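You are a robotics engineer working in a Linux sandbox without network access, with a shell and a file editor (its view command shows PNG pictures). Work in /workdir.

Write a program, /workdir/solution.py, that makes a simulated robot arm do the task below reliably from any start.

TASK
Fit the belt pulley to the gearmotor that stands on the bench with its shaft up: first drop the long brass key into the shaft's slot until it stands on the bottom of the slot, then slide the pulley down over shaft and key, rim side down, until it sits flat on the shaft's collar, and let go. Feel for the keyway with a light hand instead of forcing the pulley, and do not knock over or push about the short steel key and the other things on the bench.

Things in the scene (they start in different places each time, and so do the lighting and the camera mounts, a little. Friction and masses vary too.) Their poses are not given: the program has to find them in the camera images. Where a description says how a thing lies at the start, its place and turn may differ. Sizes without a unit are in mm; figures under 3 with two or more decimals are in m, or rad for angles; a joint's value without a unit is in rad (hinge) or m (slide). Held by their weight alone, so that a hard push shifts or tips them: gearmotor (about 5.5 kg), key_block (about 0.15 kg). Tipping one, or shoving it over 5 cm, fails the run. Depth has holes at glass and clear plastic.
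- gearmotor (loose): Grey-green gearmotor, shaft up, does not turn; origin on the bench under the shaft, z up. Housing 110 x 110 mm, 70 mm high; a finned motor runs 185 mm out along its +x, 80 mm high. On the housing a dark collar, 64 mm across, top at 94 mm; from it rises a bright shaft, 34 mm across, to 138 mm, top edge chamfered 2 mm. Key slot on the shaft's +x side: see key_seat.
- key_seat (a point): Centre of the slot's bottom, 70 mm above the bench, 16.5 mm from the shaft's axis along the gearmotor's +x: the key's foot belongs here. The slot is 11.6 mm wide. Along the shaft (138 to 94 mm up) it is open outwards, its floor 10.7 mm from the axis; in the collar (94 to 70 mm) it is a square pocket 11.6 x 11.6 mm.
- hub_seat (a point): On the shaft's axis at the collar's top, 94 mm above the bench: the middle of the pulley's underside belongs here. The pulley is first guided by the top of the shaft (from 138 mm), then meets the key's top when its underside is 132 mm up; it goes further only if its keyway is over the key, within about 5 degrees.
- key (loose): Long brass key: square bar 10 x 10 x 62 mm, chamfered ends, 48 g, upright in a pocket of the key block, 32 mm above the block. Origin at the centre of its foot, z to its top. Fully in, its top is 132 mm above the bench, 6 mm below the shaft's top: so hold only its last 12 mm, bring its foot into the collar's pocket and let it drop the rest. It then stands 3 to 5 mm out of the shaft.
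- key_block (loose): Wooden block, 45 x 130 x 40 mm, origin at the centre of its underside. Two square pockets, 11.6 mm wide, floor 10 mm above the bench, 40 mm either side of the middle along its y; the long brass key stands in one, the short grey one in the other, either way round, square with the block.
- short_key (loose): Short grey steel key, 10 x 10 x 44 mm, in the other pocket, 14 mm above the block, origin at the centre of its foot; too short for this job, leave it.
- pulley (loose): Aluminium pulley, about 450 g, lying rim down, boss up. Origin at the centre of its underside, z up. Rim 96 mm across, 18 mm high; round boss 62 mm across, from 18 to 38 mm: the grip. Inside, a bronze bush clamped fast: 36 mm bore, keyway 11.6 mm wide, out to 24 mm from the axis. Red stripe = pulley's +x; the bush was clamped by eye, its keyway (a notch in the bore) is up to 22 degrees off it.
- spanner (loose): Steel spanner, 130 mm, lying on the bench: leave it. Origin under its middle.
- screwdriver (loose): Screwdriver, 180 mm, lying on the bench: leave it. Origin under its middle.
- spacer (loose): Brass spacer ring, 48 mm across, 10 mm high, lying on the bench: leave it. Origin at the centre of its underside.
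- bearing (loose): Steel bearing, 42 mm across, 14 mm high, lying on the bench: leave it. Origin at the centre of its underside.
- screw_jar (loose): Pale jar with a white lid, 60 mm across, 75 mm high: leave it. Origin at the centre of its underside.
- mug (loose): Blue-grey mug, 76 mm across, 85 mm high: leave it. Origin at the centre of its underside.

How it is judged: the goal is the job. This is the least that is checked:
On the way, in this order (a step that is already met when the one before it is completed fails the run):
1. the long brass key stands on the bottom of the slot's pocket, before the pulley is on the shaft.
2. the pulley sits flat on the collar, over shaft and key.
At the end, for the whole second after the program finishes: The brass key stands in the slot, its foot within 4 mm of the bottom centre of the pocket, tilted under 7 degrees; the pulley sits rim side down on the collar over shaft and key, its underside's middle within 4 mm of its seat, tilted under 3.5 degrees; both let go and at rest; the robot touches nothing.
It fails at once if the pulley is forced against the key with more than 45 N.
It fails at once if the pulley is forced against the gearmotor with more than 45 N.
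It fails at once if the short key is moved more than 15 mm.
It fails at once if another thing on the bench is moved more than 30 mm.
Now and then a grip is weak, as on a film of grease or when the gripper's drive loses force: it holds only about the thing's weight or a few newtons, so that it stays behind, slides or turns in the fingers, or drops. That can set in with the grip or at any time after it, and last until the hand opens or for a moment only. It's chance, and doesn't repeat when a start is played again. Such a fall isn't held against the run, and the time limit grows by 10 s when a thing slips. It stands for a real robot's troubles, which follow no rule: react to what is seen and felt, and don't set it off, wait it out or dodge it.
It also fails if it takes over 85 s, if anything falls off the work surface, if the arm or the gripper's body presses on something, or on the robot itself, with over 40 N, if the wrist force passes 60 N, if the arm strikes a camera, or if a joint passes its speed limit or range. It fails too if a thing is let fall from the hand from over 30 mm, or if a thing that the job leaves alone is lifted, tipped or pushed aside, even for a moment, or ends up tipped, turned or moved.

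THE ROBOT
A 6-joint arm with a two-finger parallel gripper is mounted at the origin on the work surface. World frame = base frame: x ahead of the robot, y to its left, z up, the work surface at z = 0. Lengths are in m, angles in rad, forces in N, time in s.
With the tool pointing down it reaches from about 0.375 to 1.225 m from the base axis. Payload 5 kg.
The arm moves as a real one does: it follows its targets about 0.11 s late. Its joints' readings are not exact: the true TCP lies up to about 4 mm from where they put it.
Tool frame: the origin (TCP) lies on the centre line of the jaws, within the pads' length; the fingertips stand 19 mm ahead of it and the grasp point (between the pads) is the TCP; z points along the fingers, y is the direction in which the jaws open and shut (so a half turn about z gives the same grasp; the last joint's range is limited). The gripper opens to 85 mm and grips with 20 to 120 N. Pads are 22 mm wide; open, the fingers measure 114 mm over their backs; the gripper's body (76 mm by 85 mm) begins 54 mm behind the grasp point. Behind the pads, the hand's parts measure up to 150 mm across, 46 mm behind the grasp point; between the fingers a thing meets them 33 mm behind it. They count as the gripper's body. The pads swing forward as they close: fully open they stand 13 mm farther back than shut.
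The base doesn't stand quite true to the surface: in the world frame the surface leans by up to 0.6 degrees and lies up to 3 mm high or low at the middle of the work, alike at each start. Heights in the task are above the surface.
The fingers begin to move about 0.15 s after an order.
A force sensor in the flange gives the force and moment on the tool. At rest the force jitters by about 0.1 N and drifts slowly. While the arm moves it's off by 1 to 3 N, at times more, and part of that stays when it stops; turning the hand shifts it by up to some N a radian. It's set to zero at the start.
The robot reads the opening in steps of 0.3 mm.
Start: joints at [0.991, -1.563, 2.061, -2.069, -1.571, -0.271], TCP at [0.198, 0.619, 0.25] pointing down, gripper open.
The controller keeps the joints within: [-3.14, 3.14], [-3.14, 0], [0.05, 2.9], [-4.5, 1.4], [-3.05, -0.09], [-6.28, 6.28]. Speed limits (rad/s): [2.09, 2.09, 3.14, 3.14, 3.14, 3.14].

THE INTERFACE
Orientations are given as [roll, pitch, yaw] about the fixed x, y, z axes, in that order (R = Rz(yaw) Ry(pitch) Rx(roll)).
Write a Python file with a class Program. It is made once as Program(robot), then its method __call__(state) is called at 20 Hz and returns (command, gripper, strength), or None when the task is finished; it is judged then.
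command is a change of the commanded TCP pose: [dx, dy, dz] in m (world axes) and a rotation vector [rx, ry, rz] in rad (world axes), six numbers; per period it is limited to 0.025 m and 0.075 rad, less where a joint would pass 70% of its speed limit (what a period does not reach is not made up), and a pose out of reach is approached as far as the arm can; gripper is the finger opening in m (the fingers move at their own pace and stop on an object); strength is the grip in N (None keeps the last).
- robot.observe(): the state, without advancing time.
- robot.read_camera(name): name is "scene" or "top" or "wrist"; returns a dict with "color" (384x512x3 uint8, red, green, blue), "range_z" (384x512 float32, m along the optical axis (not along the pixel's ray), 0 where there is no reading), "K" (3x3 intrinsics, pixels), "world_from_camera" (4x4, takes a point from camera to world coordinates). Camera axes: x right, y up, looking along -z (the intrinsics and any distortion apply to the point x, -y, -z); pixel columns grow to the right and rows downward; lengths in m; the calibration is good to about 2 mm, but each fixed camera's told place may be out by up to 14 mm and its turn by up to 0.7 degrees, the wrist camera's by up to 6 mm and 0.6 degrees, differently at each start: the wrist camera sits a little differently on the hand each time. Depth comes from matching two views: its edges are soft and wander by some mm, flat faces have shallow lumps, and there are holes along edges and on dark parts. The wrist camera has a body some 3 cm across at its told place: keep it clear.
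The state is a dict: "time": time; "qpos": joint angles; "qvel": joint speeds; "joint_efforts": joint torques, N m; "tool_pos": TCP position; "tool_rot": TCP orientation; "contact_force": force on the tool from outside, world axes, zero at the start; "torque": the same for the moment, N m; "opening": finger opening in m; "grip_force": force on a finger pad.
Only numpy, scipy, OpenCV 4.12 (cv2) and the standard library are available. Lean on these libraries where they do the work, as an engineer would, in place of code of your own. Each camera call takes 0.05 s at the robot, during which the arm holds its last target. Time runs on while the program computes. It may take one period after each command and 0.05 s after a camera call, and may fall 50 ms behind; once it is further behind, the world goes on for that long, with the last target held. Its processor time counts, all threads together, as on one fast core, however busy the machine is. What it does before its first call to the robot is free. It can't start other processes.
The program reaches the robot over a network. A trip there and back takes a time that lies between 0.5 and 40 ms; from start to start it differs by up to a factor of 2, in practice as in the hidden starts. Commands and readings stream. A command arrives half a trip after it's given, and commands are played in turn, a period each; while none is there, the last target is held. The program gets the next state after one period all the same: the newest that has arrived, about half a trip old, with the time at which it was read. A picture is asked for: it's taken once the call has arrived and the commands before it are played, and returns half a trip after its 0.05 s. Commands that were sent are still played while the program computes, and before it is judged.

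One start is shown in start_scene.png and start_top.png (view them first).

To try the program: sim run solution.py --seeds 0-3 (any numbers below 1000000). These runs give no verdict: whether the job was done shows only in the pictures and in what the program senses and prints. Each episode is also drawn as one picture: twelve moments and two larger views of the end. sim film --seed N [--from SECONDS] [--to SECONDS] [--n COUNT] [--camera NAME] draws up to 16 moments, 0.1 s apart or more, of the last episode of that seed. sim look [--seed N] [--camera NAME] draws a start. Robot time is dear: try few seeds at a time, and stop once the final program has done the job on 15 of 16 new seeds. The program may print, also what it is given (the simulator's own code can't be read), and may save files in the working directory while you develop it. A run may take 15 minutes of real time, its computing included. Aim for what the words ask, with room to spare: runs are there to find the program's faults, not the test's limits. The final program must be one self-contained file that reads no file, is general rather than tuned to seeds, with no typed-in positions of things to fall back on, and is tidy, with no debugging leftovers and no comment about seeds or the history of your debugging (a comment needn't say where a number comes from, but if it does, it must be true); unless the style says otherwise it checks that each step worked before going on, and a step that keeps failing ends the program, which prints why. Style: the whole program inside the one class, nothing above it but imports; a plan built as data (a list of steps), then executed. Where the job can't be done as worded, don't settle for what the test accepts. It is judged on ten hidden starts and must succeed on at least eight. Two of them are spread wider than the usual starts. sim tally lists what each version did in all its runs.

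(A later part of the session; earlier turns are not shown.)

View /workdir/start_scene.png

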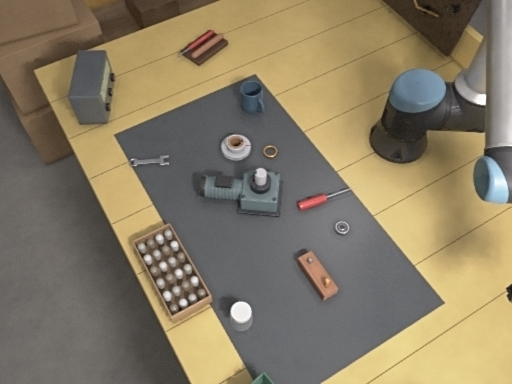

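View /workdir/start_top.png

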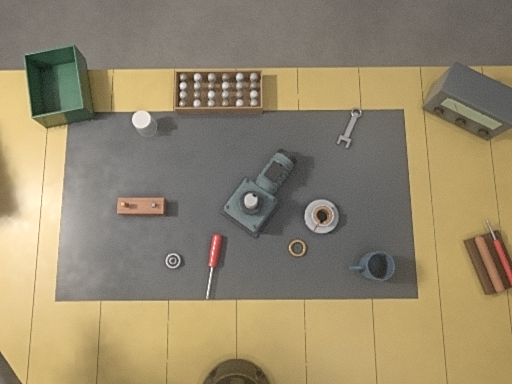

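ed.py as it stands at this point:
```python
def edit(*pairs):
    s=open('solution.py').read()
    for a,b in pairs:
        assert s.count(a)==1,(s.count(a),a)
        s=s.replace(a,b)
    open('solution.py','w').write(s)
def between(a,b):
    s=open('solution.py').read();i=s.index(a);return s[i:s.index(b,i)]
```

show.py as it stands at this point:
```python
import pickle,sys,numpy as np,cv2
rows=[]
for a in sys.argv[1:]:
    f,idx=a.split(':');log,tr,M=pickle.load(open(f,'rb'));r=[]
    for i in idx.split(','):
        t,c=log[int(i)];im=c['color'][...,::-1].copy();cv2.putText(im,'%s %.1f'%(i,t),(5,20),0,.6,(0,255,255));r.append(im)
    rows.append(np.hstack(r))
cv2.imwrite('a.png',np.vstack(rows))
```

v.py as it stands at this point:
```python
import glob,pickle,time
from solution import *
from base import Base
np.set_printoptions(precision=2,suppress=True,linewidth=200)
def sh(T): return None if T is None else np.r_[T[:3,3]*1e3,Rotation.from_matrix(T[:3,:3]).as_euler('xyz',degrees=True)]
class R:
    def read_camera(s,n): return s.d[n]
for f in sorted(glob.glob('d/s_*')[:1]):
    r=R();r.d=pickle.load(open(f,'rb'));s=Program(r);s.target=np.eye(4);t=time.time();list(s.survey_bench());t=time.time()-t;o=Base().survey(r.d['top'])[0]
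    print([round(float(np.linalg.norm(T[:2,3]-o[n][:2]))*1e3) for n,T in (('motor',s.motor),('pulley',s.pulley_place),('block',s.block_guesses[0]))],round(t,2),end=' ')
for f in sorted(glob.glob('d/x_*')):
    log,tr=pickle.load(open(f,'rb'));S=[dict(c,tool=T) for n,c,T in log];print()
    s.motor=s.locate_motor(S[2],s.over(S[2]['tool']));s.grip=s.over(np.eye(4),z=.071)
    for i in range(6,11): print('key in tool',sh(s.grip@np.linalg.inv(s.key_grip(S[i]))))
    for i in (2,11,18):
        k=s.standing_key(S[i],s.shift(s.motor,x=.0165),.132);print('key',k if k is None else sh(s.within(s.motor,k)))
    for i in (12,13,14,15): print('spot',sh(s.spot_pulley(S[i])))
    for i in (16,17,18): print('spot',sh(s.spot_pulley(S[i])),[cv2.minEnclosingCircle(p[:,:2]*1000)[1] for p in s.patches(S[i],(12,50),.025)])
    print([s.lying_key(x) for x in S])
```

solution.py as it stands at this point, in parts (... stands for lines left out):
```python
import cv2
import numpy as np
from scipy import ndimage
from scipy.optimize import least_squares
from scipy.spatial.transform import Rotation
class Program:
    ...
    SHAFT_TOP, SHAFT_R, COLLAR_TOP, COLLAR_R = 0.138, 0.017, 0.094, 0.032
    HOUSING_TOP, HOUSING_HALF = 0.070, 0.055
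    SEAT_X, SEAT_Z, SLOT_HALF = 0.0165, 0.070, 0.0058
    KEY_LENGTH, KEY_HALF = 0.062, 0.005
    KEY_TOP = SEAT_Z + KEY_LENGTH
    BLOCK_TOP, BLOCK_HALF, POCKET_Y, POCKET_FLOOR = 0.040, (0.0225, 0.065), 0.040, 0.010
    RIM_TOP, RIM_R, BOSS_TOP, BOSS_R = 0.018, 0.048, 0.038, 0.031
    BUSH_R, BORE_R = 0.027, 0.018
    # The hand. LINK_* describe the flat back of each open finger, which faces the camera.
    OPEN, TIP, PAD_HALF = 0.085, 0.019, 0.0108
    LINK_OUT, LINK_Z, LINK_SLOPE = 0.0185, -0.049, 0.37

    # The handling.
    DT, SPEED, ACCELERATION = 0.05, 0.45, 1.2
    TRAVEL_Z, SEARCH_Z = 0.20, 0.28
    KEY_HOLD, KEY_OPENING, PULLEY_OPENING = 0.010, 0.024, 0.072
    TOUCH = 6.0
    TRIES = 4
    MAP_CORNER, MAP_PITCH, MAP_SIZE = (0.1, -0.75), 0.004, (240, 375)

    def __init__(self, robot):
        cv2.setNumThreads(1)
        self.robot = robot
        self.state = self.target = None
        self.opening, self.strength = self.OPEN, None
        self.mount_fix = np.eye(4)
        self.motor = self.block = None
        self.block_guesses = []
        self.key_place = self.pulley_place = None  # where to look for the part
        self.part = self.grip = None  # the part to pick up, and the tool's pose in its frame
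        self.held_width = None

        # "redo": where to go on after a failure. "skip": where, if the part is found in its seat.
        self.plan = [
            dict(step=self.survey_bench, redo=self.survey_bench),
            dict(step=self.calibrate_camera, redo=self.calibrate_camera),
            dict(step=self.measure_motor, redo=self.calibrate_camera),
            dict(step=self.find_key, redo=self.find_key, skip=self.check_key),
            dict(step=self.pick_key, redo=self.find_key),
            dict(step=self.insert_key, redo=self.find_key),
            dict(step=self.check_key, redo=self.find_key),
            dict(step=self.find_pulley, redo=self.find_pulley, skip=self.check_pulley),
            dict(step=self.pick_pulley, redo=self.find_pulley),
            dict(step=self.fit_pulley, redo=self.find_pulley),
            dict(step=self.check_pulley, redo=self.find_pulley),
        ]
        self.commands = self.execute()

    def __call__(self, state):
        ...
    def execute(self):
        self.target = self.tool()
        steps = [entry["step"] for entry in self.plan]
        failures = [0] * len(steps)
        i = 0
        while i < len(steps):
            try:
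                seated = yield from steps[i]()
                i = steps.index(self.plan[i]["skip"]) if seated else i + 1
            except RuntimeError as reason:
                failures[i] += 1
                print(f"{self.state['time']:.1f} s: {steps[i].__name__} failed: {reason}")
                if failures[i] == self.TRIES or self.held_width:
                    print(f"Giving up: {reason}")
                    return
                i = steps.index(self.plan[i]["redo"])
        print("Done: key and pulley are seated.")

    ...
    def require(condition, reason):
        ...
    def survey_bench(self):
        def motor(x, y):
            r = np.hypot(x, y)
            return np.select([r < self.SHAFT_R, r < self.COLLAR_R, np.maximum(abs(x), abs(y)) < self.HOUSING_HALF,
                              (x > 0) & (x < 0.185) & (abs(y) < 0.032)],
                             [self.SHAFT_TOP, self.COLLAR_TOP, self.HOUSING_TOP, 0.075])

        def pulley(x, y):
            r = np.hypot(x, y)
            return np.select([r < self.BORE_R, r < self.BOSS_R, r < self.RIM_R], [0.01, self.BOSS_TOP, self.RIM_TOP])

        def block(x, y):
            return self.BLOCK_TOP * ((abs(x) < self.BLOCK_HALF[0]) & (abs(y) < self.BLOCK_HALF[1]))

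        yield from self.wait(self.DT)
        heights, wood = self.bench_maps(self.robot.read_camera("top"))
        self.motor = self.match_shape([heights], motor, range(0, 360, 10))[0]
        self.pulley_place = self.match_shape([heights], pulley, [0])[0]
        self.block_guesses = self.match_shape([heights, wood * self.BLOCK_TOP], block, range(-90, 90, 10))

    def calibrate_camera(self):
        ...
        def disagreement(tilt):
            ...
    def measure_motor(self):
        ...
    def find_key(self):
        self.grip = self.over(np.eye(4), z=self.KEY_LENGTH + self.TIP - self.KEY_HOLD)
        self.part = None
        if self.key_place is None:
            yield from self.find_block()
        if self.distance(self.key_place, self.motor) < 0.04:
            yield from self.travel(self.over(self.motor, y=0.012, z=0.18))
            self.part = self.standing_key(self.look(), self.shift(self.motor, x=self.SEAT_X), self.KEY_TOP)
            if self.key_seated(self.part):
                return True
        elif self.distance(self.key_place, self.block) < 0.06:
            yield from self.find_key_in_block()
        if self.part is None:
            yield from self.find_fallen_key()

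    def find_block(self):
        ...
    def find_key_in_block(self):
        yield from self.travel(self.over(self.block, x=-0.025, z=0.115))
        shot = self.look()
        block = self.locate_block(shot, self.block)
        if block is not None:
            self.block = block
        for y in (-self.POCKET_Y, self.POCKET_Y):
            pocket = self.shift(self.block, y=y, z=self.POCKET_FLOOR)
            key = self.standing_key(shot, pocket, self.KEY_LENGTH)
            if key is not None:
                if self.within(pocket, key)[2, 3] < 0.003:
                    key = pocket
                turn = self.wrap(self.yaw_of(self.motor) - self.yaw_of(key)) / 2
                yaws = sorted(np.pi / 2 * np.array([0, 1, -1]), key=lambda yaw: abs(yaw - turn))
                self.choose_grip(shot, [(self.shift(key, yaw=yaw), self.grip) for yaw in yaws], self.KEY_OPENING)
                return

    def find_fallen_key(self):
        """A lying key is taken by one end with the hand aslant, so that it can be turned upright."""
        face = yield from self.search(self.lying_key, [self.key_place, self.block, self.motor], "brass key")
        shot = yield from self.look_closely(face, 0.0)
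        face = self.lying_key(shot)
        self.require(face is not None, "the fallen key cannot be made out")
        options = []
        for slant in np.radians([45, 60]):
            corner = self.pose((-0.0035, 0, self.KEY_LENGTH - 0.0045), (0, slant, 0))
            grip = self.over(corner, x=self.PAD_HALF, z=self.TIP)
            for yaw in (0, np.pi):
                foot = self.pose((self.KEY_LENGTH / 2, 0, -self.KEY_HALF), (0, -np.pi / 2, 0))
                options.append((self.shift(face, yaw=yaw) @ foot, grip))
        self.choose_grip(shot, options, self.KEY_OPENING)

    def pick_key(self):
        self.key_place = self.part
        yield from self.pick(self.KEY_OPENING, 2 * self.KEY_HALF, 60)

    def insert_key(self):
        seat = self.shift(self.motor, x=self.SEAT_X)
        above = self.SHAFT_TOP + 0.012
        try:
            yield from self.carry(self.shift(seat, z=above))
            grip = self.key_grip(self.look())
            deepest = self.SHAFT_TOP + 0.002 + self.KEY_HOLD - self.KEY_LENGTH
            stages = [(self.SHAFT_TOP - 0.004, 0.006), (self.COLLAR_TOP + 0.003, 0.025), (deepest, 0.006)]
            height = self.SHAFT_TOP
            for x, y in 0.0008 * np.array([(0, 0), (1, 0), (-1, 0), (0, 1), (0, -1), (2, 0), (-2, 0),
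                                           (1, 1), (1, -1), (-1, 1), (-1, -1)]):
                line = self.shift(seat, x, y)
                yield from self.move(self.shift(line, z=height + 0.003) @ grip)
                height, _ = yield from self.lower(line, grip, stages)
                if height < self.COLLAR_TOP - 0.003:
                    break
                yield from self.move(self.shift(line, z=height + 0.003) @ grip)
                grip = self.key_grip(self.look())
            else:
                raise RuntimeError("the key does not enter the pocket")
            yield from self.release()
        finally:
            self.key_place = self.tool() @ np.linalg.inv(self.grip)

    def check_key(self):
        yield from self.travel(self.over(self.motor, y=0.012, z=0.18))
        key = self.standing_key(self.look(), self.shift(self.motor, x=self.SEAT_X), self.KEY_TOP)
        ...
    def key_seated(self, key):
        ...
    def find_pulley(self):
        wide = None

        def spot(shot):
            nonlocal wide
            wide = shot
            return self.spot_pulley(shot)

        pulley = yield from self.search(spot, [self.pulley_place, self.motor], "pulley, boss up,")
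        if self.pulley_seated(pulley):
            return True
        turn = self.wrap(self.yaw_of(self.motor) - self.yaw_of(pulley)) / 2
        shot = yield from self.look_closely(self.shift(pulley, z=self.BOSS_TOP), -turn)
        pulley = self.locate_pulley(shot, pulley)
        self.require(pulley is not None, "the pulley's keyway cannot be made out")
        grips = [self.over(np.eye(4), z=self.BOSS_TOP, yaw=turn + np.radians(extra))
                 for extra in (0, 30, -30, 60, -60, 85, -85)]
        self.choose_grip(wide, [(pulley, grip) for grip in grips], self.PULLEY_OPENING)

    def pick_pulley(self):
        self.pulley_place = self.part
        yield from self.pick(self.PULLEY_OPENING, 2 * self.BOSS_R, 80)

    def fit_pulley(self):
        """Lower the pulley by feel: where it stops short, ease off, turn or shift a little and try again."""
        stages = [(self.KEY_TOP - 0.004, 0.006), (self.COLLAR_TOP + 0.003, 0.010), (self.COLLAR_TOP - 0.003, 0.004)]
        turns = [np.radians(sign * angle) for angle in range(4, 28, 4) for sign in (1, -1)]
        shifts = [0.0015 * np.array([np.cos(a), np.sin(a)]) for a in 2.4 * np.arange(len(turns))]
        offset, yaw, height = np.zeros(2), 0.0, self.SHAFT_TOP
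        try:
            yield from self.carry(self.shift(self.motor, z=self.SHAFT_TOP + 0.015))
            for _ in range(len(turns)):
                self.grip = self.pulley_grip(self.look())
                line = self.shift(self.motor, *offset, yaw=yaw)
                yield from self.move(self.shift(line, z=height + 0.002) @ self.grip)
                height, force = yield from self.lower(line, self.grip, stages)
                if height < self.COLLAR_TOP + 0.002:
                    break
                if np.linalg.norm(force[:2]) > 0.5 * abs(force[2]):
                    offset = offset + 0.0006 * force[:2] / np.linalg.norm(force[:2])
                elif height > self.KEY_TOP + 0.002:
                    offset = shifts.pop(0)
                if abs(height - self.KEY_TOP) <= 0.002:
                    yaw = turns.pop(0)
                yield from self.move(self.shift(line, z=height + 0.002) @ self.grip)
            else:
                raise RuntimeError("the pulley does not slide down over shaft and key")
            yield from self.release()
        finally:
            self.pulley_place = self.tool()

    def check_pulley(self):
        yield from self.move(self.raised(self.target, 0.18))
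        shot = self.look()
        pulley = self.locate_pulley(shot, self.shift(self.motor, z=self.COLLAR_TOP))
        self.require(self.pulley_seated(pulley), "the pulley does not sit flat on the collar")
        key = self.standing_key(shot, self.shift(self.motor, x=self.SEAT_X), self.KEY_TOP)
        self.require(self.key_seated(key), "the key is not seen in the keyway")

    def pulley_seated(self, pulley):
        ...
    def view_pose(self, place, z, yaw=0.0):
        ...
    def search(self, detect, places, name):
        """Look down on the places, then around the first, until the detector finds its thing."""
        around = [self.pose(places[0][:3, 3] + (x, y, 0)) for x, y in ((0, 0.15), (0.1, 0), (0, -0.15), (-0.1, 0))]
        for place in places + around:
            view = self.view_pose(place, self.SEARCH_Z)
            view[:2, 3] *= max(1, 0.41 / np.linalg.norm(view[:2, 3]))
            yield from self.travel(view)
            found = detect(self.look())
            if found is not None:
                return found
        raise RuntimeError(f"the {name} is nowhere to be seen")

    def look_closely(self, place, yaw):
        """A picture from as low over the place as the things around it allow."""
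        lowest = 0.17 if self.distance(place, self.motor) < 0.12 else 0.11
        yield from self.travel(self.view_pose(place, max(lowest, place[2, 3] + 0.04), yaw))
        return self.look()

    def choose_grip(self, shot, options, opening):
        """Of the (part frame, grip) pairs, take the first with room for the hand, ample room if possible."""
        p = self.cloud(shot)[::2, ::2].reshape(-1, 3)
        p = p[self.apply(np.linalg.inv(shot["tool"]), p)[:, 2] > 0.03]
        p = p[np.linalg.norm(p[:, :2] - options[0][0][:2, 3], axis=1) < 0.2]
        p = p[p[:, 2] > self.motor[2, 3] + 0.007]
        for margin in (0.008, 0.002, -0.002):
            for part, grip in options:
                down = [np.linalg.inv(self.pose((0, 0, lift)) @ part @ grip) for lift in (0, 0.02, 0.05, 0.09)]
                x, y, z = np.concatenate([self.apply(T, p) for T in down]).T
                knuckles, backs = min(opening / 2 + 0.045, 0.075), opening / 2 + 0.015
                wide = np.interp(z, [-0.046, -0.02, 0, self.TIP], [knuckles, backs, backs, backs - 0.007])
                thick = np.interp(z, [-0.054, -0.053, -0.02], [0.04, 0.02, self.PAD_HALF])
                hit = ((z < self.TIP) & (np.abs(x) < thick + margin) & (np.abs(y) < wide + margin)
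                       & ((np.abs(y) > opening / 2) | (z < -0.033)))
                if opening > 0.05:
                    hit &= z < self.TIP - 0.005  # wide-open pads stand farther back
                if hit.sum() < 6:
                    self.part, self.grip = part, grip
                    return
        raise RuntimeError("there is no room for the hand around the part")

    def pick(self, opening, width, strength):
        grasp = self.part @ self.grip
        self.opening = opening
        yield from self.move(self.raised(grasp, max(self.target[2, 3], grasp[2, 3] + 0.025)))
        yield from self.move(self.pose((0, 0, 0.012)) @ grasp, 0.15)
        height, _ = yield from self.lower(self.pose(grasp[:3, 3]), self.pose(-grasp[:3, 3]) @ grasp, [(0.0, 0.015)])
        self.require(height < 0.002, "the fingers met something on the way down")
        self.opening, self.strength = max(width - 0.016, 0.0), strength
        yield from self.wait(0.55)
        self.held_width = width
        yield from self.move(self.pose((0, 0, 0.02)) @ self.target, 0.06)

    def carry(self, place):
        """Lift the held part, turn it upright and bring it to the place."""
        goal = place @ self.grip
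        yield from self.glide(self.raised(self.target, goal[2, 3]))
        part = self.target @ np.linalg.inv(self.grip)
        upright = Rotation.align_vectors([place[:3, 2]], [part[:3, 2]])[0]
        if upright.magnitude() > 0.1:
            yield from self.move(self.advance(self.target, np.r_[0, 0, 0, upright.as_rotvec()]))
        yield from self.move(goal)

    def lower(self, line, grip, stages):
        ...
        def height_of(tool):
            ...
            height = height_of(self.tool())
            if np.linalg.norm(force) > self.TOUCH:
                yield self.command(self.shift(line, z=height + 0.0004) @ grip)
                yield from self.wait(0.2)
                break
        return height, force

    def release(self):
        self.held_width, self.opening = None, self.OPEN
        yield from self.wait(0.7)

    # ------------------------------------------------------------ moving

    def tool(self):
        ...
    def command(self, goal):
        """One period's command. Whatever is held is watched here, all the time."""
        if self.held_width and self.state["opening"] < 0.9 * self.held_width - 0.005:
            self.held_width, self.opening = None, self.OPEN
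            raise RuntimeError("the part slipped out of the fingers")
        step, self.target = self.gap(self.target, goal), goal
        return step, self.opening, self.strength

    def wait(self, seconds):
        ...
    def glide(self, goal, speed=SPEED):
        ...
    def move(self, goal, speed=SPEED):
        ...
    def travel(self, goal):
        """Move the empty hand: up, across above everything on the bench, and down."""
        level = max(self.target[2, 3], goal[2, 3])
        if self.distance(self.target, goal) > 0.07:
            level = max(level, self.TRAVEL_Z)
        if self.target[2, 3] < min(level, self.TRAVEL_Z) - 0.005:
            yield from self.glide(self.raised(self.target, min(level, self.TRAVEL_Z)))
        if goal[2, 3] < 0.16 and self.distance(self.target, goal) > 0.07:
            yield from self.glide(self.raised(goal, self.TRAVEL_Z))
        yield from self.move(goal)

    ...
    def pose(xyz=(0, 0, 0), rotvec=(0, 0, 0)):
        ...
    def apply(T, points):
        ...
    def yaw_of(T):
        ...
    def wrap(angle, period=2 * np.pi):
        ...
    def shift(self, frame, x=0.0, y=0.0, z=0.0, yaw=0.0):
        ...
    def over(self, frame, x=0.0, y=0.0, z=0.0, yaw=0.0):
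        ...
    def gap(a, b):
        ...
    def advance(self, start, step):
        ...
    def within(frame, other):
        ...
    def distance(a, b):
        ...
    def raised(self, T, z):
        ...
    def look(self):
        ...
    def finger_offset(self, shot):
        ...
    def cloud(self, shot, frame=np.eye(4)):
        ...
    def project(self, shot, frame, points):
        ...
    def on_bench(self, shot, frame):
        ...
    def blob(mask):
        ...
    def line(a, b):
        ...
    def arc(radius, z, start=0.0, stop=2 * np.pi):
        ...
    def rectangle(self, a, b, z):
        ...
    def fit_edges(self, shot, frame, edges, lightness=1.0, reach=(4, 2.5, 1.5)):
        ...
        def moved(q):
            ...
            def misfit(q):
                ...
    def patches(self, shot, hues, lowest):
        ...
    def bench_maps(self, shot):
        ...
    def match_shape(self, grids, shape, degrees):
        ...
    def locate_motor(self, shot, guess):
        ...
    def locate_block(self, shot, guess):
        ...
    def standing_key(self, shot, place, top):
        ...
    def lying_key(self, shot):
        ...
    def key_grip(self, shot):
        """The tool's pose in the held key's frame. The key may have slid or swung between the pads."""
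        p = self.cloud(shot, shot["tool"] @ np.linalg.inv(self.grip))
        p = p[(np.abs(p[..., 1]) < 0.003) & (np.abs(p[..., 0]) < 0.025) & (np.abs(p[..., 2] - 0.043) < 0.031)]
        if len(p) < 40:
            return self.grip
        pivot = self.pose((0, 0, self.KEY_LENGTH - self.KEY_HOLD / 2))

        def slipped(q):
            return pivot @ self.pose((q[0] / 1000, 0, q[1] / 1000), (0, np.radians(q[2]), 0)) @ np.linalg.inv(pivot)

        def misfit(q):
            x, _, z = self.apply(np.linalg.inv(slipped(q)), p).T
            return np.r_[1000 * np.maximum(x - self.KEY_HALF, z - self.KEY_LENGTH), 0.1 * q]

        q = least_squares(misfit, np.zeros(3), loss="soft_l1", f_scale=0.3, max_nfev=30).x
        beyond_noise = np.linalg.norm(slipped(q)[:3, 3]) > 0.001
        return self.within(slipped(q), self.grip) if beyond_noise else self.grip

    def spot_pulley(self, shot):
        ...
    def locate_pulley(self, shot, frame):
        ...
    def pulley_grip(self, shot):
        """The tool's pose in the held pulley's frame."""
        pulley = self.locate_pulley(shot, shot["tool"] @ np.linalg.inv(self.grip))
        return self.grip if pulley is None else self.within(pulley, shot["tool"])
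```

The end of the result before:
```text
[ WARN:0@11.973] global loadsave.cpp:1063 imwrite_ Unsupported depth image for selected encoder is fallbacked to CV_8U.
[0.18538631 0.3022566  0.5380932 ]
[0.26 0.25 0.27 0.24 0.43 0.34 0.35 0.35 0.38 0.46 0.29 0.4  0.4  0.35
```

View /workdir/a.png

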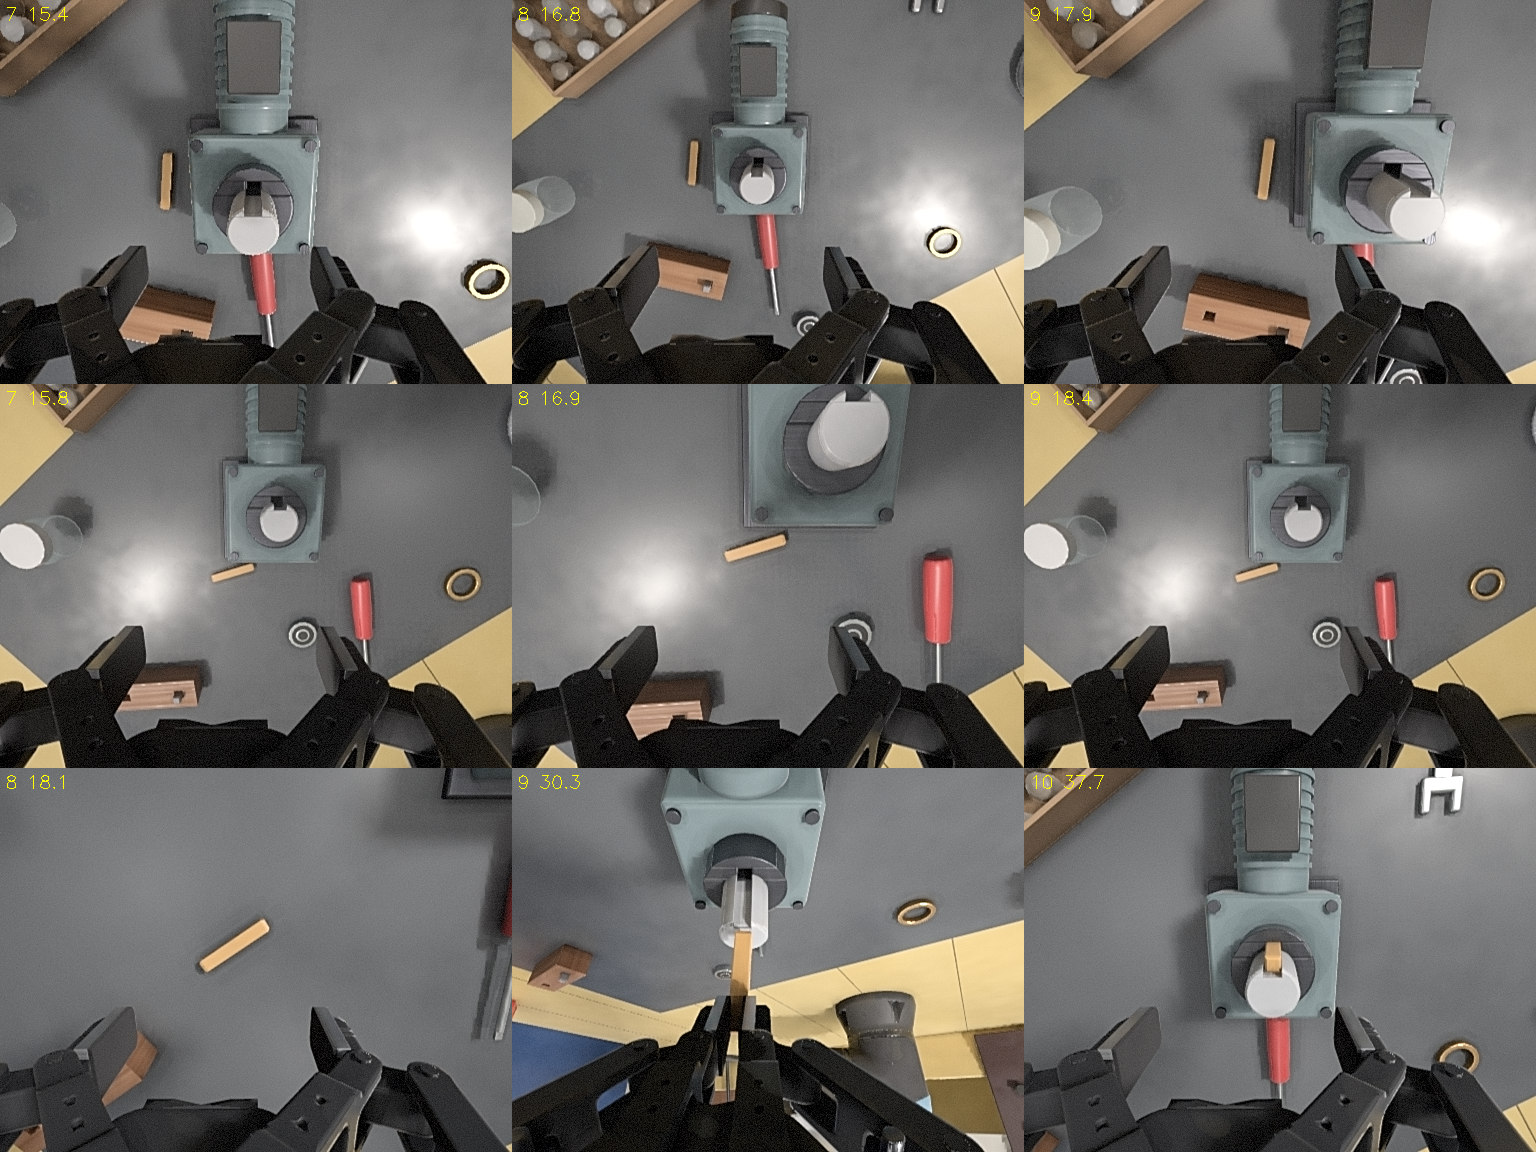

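```bash
cd /workdir; python3 - <<'E'
from ed import *
edit((between("    def find_fallen_key","    def pick_key"),'''    def find_fallen_key(self):
        """A lying key is taken by one end with the hand aslant, so that it can be turned upright."""
        for may_relocate in (True, False):
            face, wide = yield from self.search(self.lying_key, [self.key_place, self.block, self.motor], "brass key")
            close = yield from self.look_closely(face, 0.0)
            face = self.lying_key(close)
            self.require(face is not None, "the fallen key cannot be made out")
            self.key_place = face
            obstacles = np.concatenate([self.obstacles(shot, face) for shot in (wide, close)])
            if not may_relocate or self.roomy_grip(obstacles, self.slanted_grips(face), self.KEY_OPENING):
                break
            yield from self.relocate_key(face, obstacles)
        self.choose_grip(obstacles, self.slanted_grips(face), self.KEY_OPENING)

    def slanted_grips(self, face):
        foot = self.pose((self.KEY_LENGTH / 2, 0, -self.KEY_HALF), (0, -np.pi / 2, 0))
        pad_corners = [self.pose((-0.0035, 0, self.KEY_LENGTH - 0.0045), (0, slant, 0))
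                       for slant in np.radians([45, 60])]
        return [(self.shift(face, yaw=yaw) @ foot, self.over(corner, x=self.PAD_HALF, z=self.TIP))
                for corner in pad_corners for yaw in (0, np.pi)]

    def relocate_key(self, face, obstacles):
        """Take a key that lies too close to something by both its ends and lay it on free bench."""
        bench = self.motor[2, 3] + 2 * self.KEY_HALF
        spots = [self.pose((face[0, 3] + r * np.cos(a), face[1, 3] + r * np.sin(a), bench), (0, 0, self.yaw_of(face)))
                 for r in (0.05, 0.1, 0.15) for a in np.radians(range(0, 360, 30))]
        others = obstacles[np.linalg.norm(obstacles - face[:3, 3], axis=1) > 0.035]
        spot = max((s for s in spots if 0.42 < np.linalg.norm(s[:2, 3]) < 0.8), default=face,
                   key=lambda s: np.linalg.norm(others[:, :2] - s[:2, 3], axis=1).min(initial=0.1))
        grips = [self.over(self.pose((0, 0, -self.KEY_HALF), (lean, 0, 0)), z=back, yaw=yaw)
                 for lean, back in ((0, 0.012), (0.35, 0.016), (-0.35, 0.016)) for yaw in (np.pi / 2, -np.pi / 2)]
        self.choose_grip(obstacles, [(face, grip) for grip in grips], self.WIDE_OPENING)
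        yield from self.pick(self.WIDE_OPENING, self.KEY_LENGTH, 30)
        self.key_place = spot
        yield from self.carry(self.shift(spot, z=self.SHAFT_TOP + 0.015))
        yield from self.move(self.shift(spot, z=0.006) @ self.grip)
        yield from self.lower(spot, self.grip, [(-0.004, 0.006)])
        yield from self.release()
        yield from self.glide(self.raised(self.target, self.TRAVEL_Z))

'''),
(between("    def choose_grip","        yield from self.move(self.pose((0, 0, 0.012))"),'''    def obstacles(self, shot, place):
        """The points of all that stands on the bench near the place."""
        p = self.cloud(shot)[::3, ::3].reshape(-1, 3)
        beyond_fingers = self.apply(np.linalg.inv(shot["tool"]), p)[:, 2] > 0.012
        above_bench = self.apply(np.linalg.inv(self.on_bench(shot, place)), p)[:, 2] > 0.004
        return p[beyond_fingers & above_bench & (np.linalg.norm(p[:, :2] - place[:2, 3], axis=1) < 0.25)]

    def roomy_grip(self, obstacles, options, opening):
        """The first (part frame, grip) pair with room for the hand, ample room if possible; or None."""
        backs = opening / 2 + 0.015
        tip = np.interp(opening, [0.02, 0.07], [self.TIP, self.TIP - 0.005])
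        for margin in (0.008, 0.002):
            for part, grip in options:
                way_down = [self.pose((0, 0, lift)) @ part @ grip for lift in (0, 0.02, 0.05, 0.09)]
                x, y, z = np.concatenate([self.apply(np.linalg.inv(T), obstacles) for T in way_down]).T
                wide = np.interp(z, [-0.065, -0.033, -0.02, 0, tip], [0.07, backs + 0.018, backs, backs, backs - 0.007])
                thick = np.interp(z, [-0.054, -0.053, -0.02], [0.038, 0.02, self.PAD_HALF])
                hit = ((z < tip) & (np.abs(x) < thick + margin) & (np.abs(y) < wide + margin)
                       & ((np.abs(y) > opening / 2) | (z < -0.033)))
                if hit.sum() < 6:
                    return part, grip
        return None

    def choose_grip(self, obstacles, options, opening):
        choice = self.roomy_grip(obstacles, options, opening)
        self.require(choice, "there is no room for the hand around the part")
        self.part, self.grip = choice

    def pick(self, opening, width, strength):
        grasp = self.part @ self.grip
        self.opening = opening
        if grasp[2, 2] > -0.98:
            yield from self.glide(self.raised(self.target, self.TRAVEL_Z))
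        yield from self.move(self.raised(grasp, max(self.target[2, 3], grasp[2, 3] + 0.025)))
'''),
("self.choose_grip(shot, [(self.shift(key, yaw=yaw), self.grip) for yaw in yaws], self.KEY_OPENING)","""options = [(self.shift(key, yaw=yaw), self.grip) for yaw in yaws]
                self.choose_grip(self.obstacles(shot, key), options, self.KEY_OPENING)"""),
("KEY_OPENING, PULLEY_OPENING =","KEY_OPENING, WIDE_OPENING ="),
("self.pick(self.PULLEY_OPENING","self.pick(self.WIDE_OPENING"),
("        self.choose_grip(wide, [(pulley, grip) for grip in grips], self.PULLEY_OPENING)","""        obstacles = self.obstacles(wide, pulley)
        x, y, z = self.apply(np.linalg.inv(pulley), obstacles).T
        others = obstacles[(np.hypot(x, y) > self.RIM_R + 0.003) | (z > self.BOSS_TOP + 0.01)]
        self.choose_grip(others, [(pulley, grip) for grip in grips], self.WIDE_OPENING)"""),
(between("        wide = None\n","        if self.pulley_seated(pulley)"),'''        pulley, wide = yield from self.search(self.spot_pulley, self.pulley_places + [self.motor], "pulley, boss up,")
'''),
("        self.key_place = self.pulley_place = None  # where to look for the part\n","        self.key_place, self.pulley_places = None, []  # where to look for the parts\n"),
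("self.pulley_place = self.match_shape([heights], pulley, [0])[0]","self.pulley_places = self.match_shape([heights], pulley, [0])[:1]"),
("        self.pulley_place = self.part\n","        self.pulley_places = [self.part]\n"),
("self.pulley_place = self.tool()","self.pulley_places.insert(0, self.tool())"),
("""            found = detect(self.look())
            if found is not None:
                return found
""","""            shot = self.look()
            found = detect(shot)
            if found is not None:
                return found, shot
"""),
("until the detector finds its thing.","until the detector finds its thing: (thing, picture)."),
(between("    def look_closely","    def obstacles"),'''    def lowest_view(self, place):
        return 0.17 if self.distance(place, self.motor) < 0.13 else 0.115

    def look_closely(self, place, yaw):
        yield from self.travel(self.view_pose(place, max(self.lowest_view(place), place[2, 3] + 0.04), yaw))
        return self.look()

''') if 0 else ('''    def look_closely(self, place, yaw):
        """A picture from as low over the place as the things around it allow."""
        lowest = 0.17 if self.distance(place, self.motor) < 0.12 else 0.11
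        yield from self.travel(self.view_pose(place, max(lowest, place[2, 3] + 0.04), yaw))
''','''    def lowest_view(self, place):
        """How low the open hand may hover over the place."""
        return 0.17 if self.distance(place, self.motor) < 0.13 else 0.115

    def look_closely(self, place, yaw):
        yield from self.travel(self.view_pose(place, max(self.lowest_view(place), place[2, 3] + 0.04), yaw))
'''),
("x=-0.025, z=0.115","x=-0.025, z=self.lowest_view(self.block)"),
("self.block) < 0.06","self.block) < 0.08"),
(between("        above = self.SHAFT_TOP + 0.012","        finally:\n            self.key_place"),'''        offsets = 0.0008 * np.array([(0, 0), (1, 0), (-1, 0), (0, 1), (0, -1), (2, 0), (-2, 0),
                                     (1, 2), (1, -2), (-1, 2), (-1, -2), (3, 0), (-3, 0)])
        height = self.SHAFT_TOP
        try:
            yield from self.carry(self.shift(seat, z=self.SHAFT_TOP + 0.014))
            for offset in offsets:
                grip = self.key_grip(self.look())
                hold = self.KEY_HOLD + max(self.grip[2, 3] - grip[2, 3], 0)
                deepest = self.SHAFT_TOP + 0.002 + hold - self.KEY_LENGTH  # the fingertips stay above the shaft
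                self.require(deepest < self.COLLAR_TOP + 0.003, "the key has slid too far up between the fingers")
                stages = [(self.SHAFT_TOP - 0.004, 0.006), (self.COLLAR_TOP + 0.004, 0.018), (deepest, 0.005)]
                line = self.shift(seat, *offset)
                yield from self.move(self.shift(line, z=height + 0.002) @ grip)
                height, _ = yield from self.lower(line, grip, stages)
                if height < max(self.COLLAR_TOP - 0.003, deepest + 0.0005):
                    break
                yield from self.move(self.shift(line, z=height + 0.002) @ grip)
            else:
                raise RuntimeError("the key does not enter the pocket")
            yield from self.release()
'''),
("self.carry(self.shift(self.motor, z=self.SHAFT_TOP + 0.015))","self.carry(self.shift(self.motor, z=self.SHAFT_TOP + 0.025))"),
("        yield from self.move(goal)\n\n    def lower","        yield from self.move(goal, 0.28)\n\n    def lower"),
('''        if self.held_width and self.state["opening"] < 0.9 * self.held_width - 0.005:
            self.held_width, self.opening = None, self.OPEN
            raise RuntimeError("the part slipped out of the fingers")
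''','''        if self.held_width:
            self.require_held(self.state["opening"] > 0.9 * self.held_width - 0.005)
'''),
("    def release(self):",'''    def require_held(self, held):
        if not held:
            self.held_width, self.opening = None, self.OPEN
            raise RuntimeError("the part slipped out of the fingers")

    def release(self):'''),
("""        if len(p) < 40:
            return self.grip
""","        self.require_held(len(p) > 20)\n"),
('''held pulley's frame."""
''','''held pulley's frame."""
        between_pads = np.all(np.abs(self.cloud(shot, shot["tool"])) < (0.04, 0.022, 0.022), axis=2)
        self.require_held(between_pads.sum() > 200)
'''),
("""                i = steps.index(self.plan[i]["redo"])
""","""                yield from self.wait(0.4)
                i = steps.index(self.plan[i]["redo"])
"""))
E
K="s.held_width<.02 and st['tool_pos'][2]>.2 and s.distance(s.tool(),s.motor)<.16"; ./go 11-14 "$K" | grep -v drawn;  ./go 15-18 "s.held_width>.02 and st['tool_pos'][2]>.19 and s.distance(s.tool(),s.part)>.03" | grep -v drawn
```

```text
seed 11: ran (62.83 s, 0.45 s of it while the program computed)
  peaks : {'wrist_N': 17.9, 'joint_speed': 0.66}
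      grip 14.32 0 10.9 [575.7 132.6 225.1]
    14.8 s: insert_key failed: the part slipped out of the fingers
      key [1.3 0.  0.1 0.  0.5 0. ]
      pul [ 0.3 -0.4 -1.   0.  -0.1 -0.8]
      low 60.0 h=94.0 [-1.  -0.3  7.2]
      seat [-0.7 -0.2 94.1  0.1 -0.1  7.6]
    Done: key and pulley are seated.
    d/r_590_26.pkl
seed 12: ran (65.63 s, 0.47 s of it while the program computed)
  peaks : {'wrist_N': 17.22, 'joint_speed': 0.7}
      grip 16.68 0 10.9 [598.7  63.3 225.2]
    17.1 s: insert_key failed: the part slipped out of the fingers
      key [1.4 0.  0.1 0.  0.3 0. ]
      low 41.2 h=89.4 [ 1.3 -0.   6. ]
      pul [ 0.1 -0.1 -0.6  0.1 -0.1  0.7]
      low 62.8 h=94.1 [-1.6 -0.1  8.6]
      seat [-0.8 -0.2 94.   0.1  0.2 -0. ]
    Done: key and pulley are seated.
    d/r_599_-45.pkl
seed 13: stopped at 35.19 s: the arm or the gripper's body pressed on something with over 40 N (35.19 s, 0.46 s of it while the program computed)
  peaks : {'wrist_N': 79.29, 'joint_speed': 0.69}
      grip 15.05 0 10.9 [561.1 151.7 225. ]
    15.5 s: insert_key failed: the part slipped out of the fingers
    20.5 s: find_key failed: the fallen key cannot be made out
    29.6 s: pick_key failed: the part slipped out of the fingers
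seed 14: ran (78.58 s, 0.45 s of it while the program computed)
  peaks : {'wrist_N': 13.68, 'joint_speed': 0.52}
      grip 14.87 0 10.9 [519.5 173.2 224.7]
    15.3 s: insert_key failed: the part slipped out of the fingers
      grip 24.82 29 59.0 [475.4 162.5  21.6]
      low 30.1 h=0.3 [-0.8 -0.3  6.1]
    33.9 s: find_key failed: there is no room for the hand around the part
      grip 42.28 30 59.3 [549.9 292.6  21.5]
      low 47.4 h=-0.1 [-1.4 -1.2  9.2]
    51.2 s: find_key failed: there is no room for the hand around the part
      grip 59.55 30 59.3 [599.5 379.3  21.4]
      low 64.8 h=-0.2 [-0.8 -1.4  7.7]
    68.5 s: find_key failed: there is no room for the hand around the part
      grip 76.91 8 60.9 [649.2 465.9  20.9]
    77.3 s: find_key failed: the part slipped out of the fingers
    Giving up: the part slipped out of the fingers
    d/r_583_89.pkl
4 run
seed 15: ran (54.55 s, 0.47 s of it while the program computed)
  peaks : {'wrist_N': 18.38, 'joint_speed': 0.48}
      grip 33.08 0 62.3 [ 537.5 -331.7  202.6]
    33.5 s: fit_pulley failed: the part slipped out of the fingers
      pul [ 0.5 -0.3 -0.6 -0.1 -0.2 -0. ]
      low 51.7 h=94.0 [-1.6 -1.   8.4]
      seat [-0.7 -0.1 94.   0.2  0.1 -0. ]
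    Done: key and pulley are seated.
    d/r_495_31.pkl
seed 16: ran (39.33 s, 0.51 s of it while the program computed)
  peaks : {'wrist_N': 2.47, 'joint_speed': 0.51}
    27.8 s: find_pulley failed: there is no room for the hand around the part
    31.2 s: find_pulley failed: there is no room for the hand around the part
    34.5 s: find_pulley failed: there is no room for the hand around the part
    37.9 s: find_pulley failed: there is no room for the hand around the part
    Giving up: there is no room for the hand around the part
    d/r_502_-45.pkl
seed 17: ran (51.27 s, 0.45 s of it while the program computed)
  peaks : {'wrist_N': 19.77, 'joint_speed': 0.51}
      grip 33.41 0 62.3 [ 454.2 -362.6  202.9]
    33.9 s: fit_pulley failed: the part slipped out of the fingers
    36.9 s: find_pulley failed: there is no room for the hand around the part
    41.2 s: find_pulley failed: there is no room for the hand around the part
    45.5 s: find_pulley failed: there is no room for the hand around the part
    49.9 s: find_pulley failed: there is no room for the hand around the part
    Giving up: there is no room for the hand around the part
    d/r_508_-61.pkl
seed 18: ran (53.61 s, 0.46 s of it while the program computed)
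  peaks : {'wrist_N': 20.34, 'joint_speed': 0.43}
      grip 32.58 5 61.5 [ 540.5 -159.5  202.7]
    33.1 s: fit_pulley failed: the part slipped out of the fingers
      pul [ 0.4 -0.5 -0.9 -0.  -0.2 -0.6]
      low 50.7 h=94.0 [-1.5  0.   8.1]
      seat [-0.8  0.1 94.1  0.1  0.1  1. ]
    Done: key and pulley are seated.
    d/r_576_73.pkl
4 run
```

```bash
cd /workdir; python3 show.py d/r_502_-45.pkl:-4,-2,-1 d/r_508_-61.pkl:9,-2,-1 d/r_583_89.pkl:8,10,-1; sim film --seed 13 --from 18 --to 35.2 --n 16 --camera wrist; sim film --seed 14 --from 75.5 --to 78 --n 8 --camera wrist
```

View /workdir/a.png

```text
picture: /workdir/pics/part_0_13.png
picture: /workdir/pics/part_1_14.png
```

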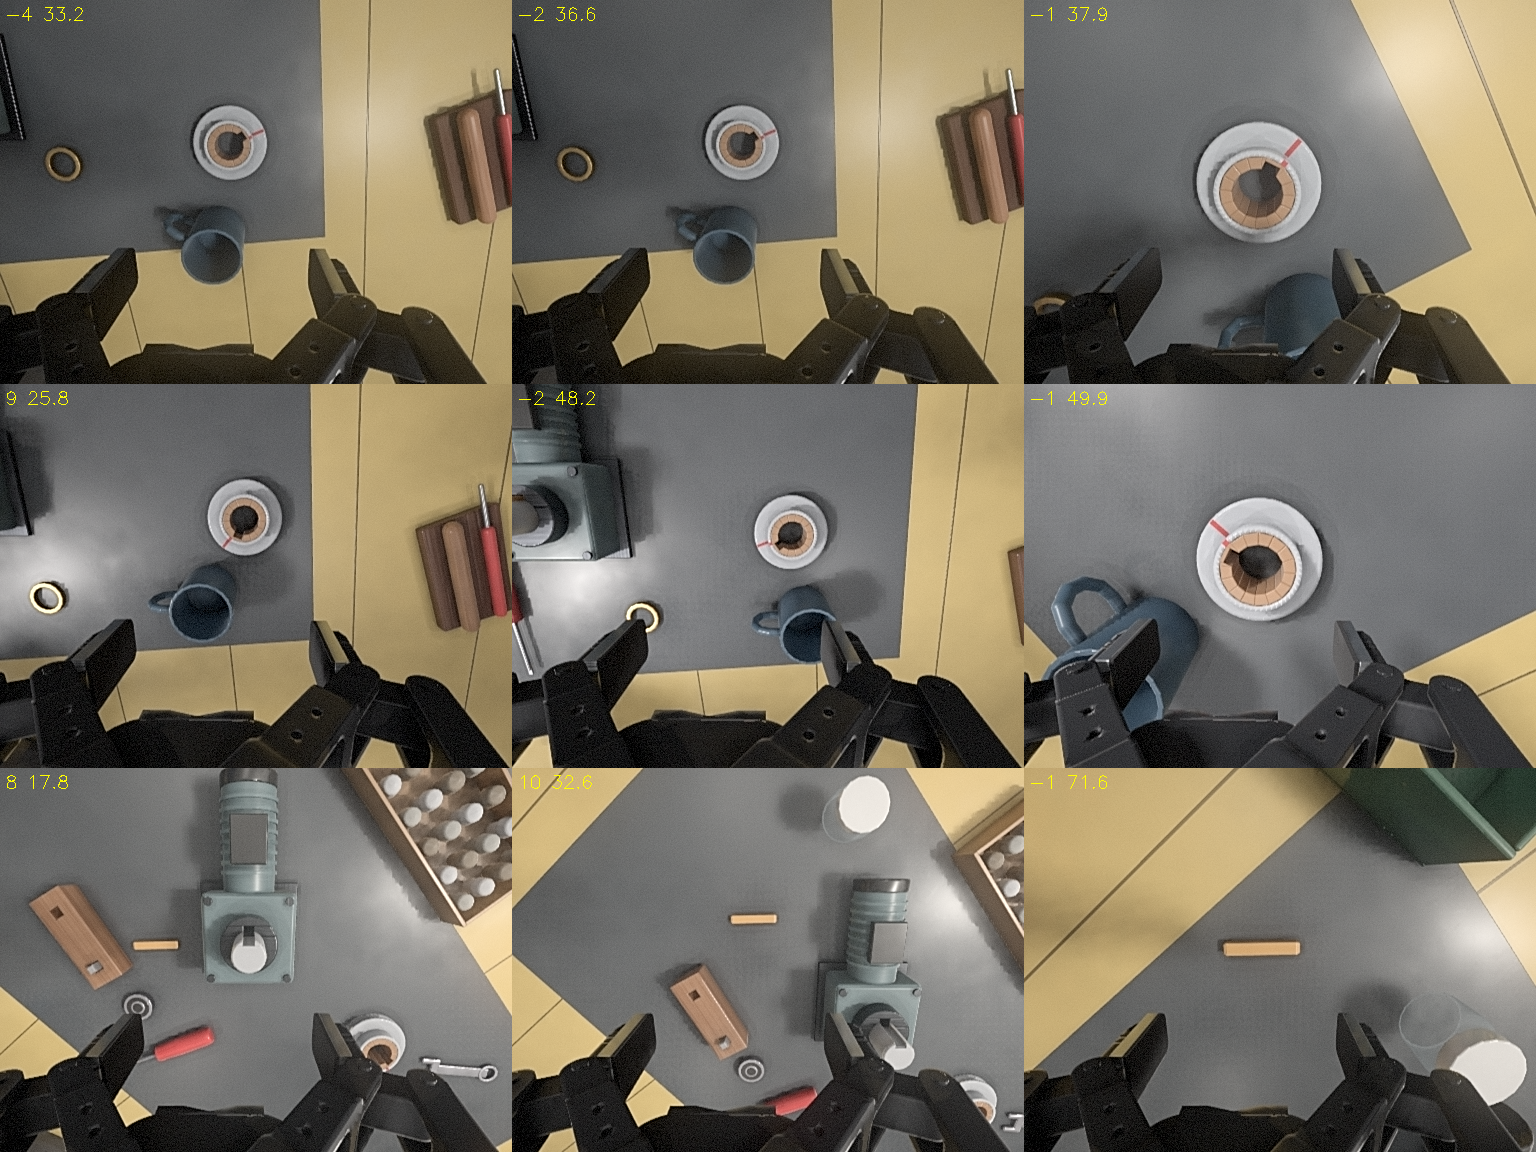

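View /workdir/pics/part_0_13.png

```bash
cd /workdir; cat > v.py <<'E'
import pickle
from solution import *
np.set_printoptions(precision=1,suppress=True,linewidth=200)
s=Program(None)
for f,i in (('d/r_502_-45.pkl',-2),('d/r_508_-61.pkl',-2),('d/r_583_89.pkl',-1)):
    log,tr,s.motor=pickle.load(open(f,'rb'));c=log[i][1];o=s.obstacles(c,c['tool']);q=s.apply(np.linalg.inv(c['tool']),o)*1e3
    print(np.histogram(q[np.hypot(q[:,0],q[:,1])<70,2],range(0,130,10))[0])
for st,T,w in tr:
    if 76.2<st['time']<77.5: print(round(st['time'],2),st['tool_pos']*1e3,round(st['opening']*1e3,1),round(st['grip_force'],1),st['contact_force'])
E
python3 v.py
```

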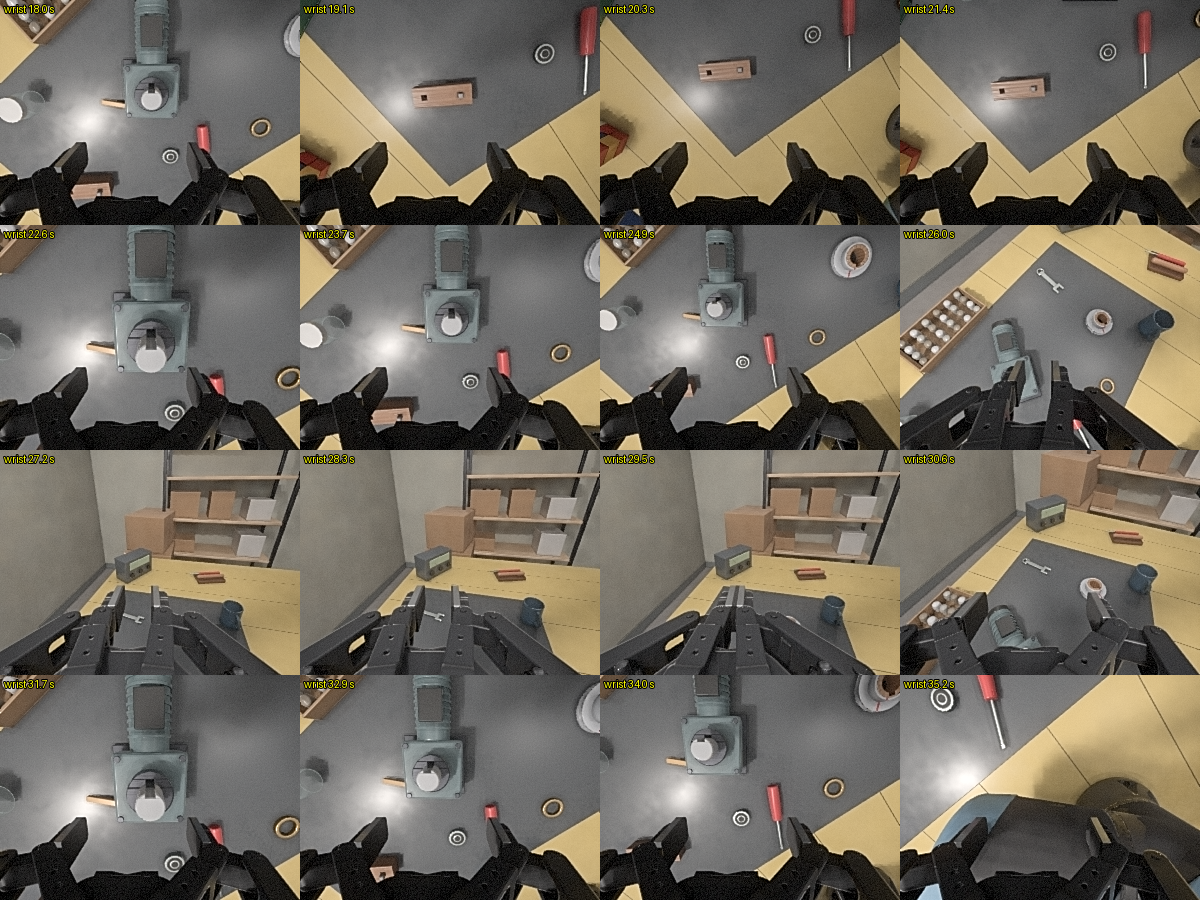

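```text
[ 0 11  1  2  3  0  0  0  0  0  0  0]
[0 3 3 1 1 0 0 0 0 0 0 0]
[  0  11   5   3   2   0   1   1   0   0 124   0]
76.21 [649.1 465.9  21.8] 72.1 0.0 [-0.7  0.5  0.7]
76.26 [649.1 465.8  21.2] 72.1 0.0 [-0.4  0.4  0.4]
76.31 [649.1 465.8  20.9] 72.1 0.0 [-0.1 -0.3  0.9]
76.36 [649.1 465.8  20.8] 72.1 0.0 [-0.3 -0.1  1. ]
76.41 [649.1 465.8  20.8] 72.1 0.0 [-0.6 -0.4  1. ]
76.46 [649.1 465.8  20.8] 72.1 0.0 [-0.1  0.1  1. ]
76.51 [649.1 465.9  20.8] 72.1 0.0 [-0.7 -0.1  0.5]
76.56 [649.1 465.9  20.8] 68.5 0.0 [-0.7  0.2  0.6]
76.61 [649.1 465.9  20.8] 61.5 3.9 [ 0.1 -0.9  4.4]
76.66 [649.4 466.   21.2] 59.3 30.7 [-2.4  0.1  8.6]
76.71 [649.4 466.1  21.3] 59.3 30.7 [-1.7  0.4  7.7]
76.76 [649.4 466.   21.3] 59.3 30.7 [-1.8 -0.1  7.6]
76.81 [649.4 466.1  21.3] 59.0 33.1 [-0.  -0.1  1.4]
76.86 [649.3 466.   21.1] 59.3 33.3 [-0.4 -0.3  3.3]
76.91 [649.2 465.9  20.9] 60.9 7.9 [-0.8 -0.3  0. ]
76.96 [649.1 465.9  20.8] 61.5 3.7 [-0.7 -0.3  0.9]
77.01 [649.1 465.9  20.9] 61.5 3.7 [-0.2 -0.5 -0.2]
77.06 [649.  465.8  21.2] 61.5 3.4 [-0.7  0.1 -0.2]
77.11 [649.  465.8  22.2] 61.5 2.2 [-0.3  0.1 -0.4]
77.16 [649.  465.8  23.7] 60.9 1.9 [-0.9 -0.2 -0.9]
77.21 [649.  465.8  25.9] 55.8 0.0 [-1.1  0.2 -1.1]
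77.26 [649.1 465.8  28.3] 48.4 0.0 [-0.  -0.1 -0.2]
```

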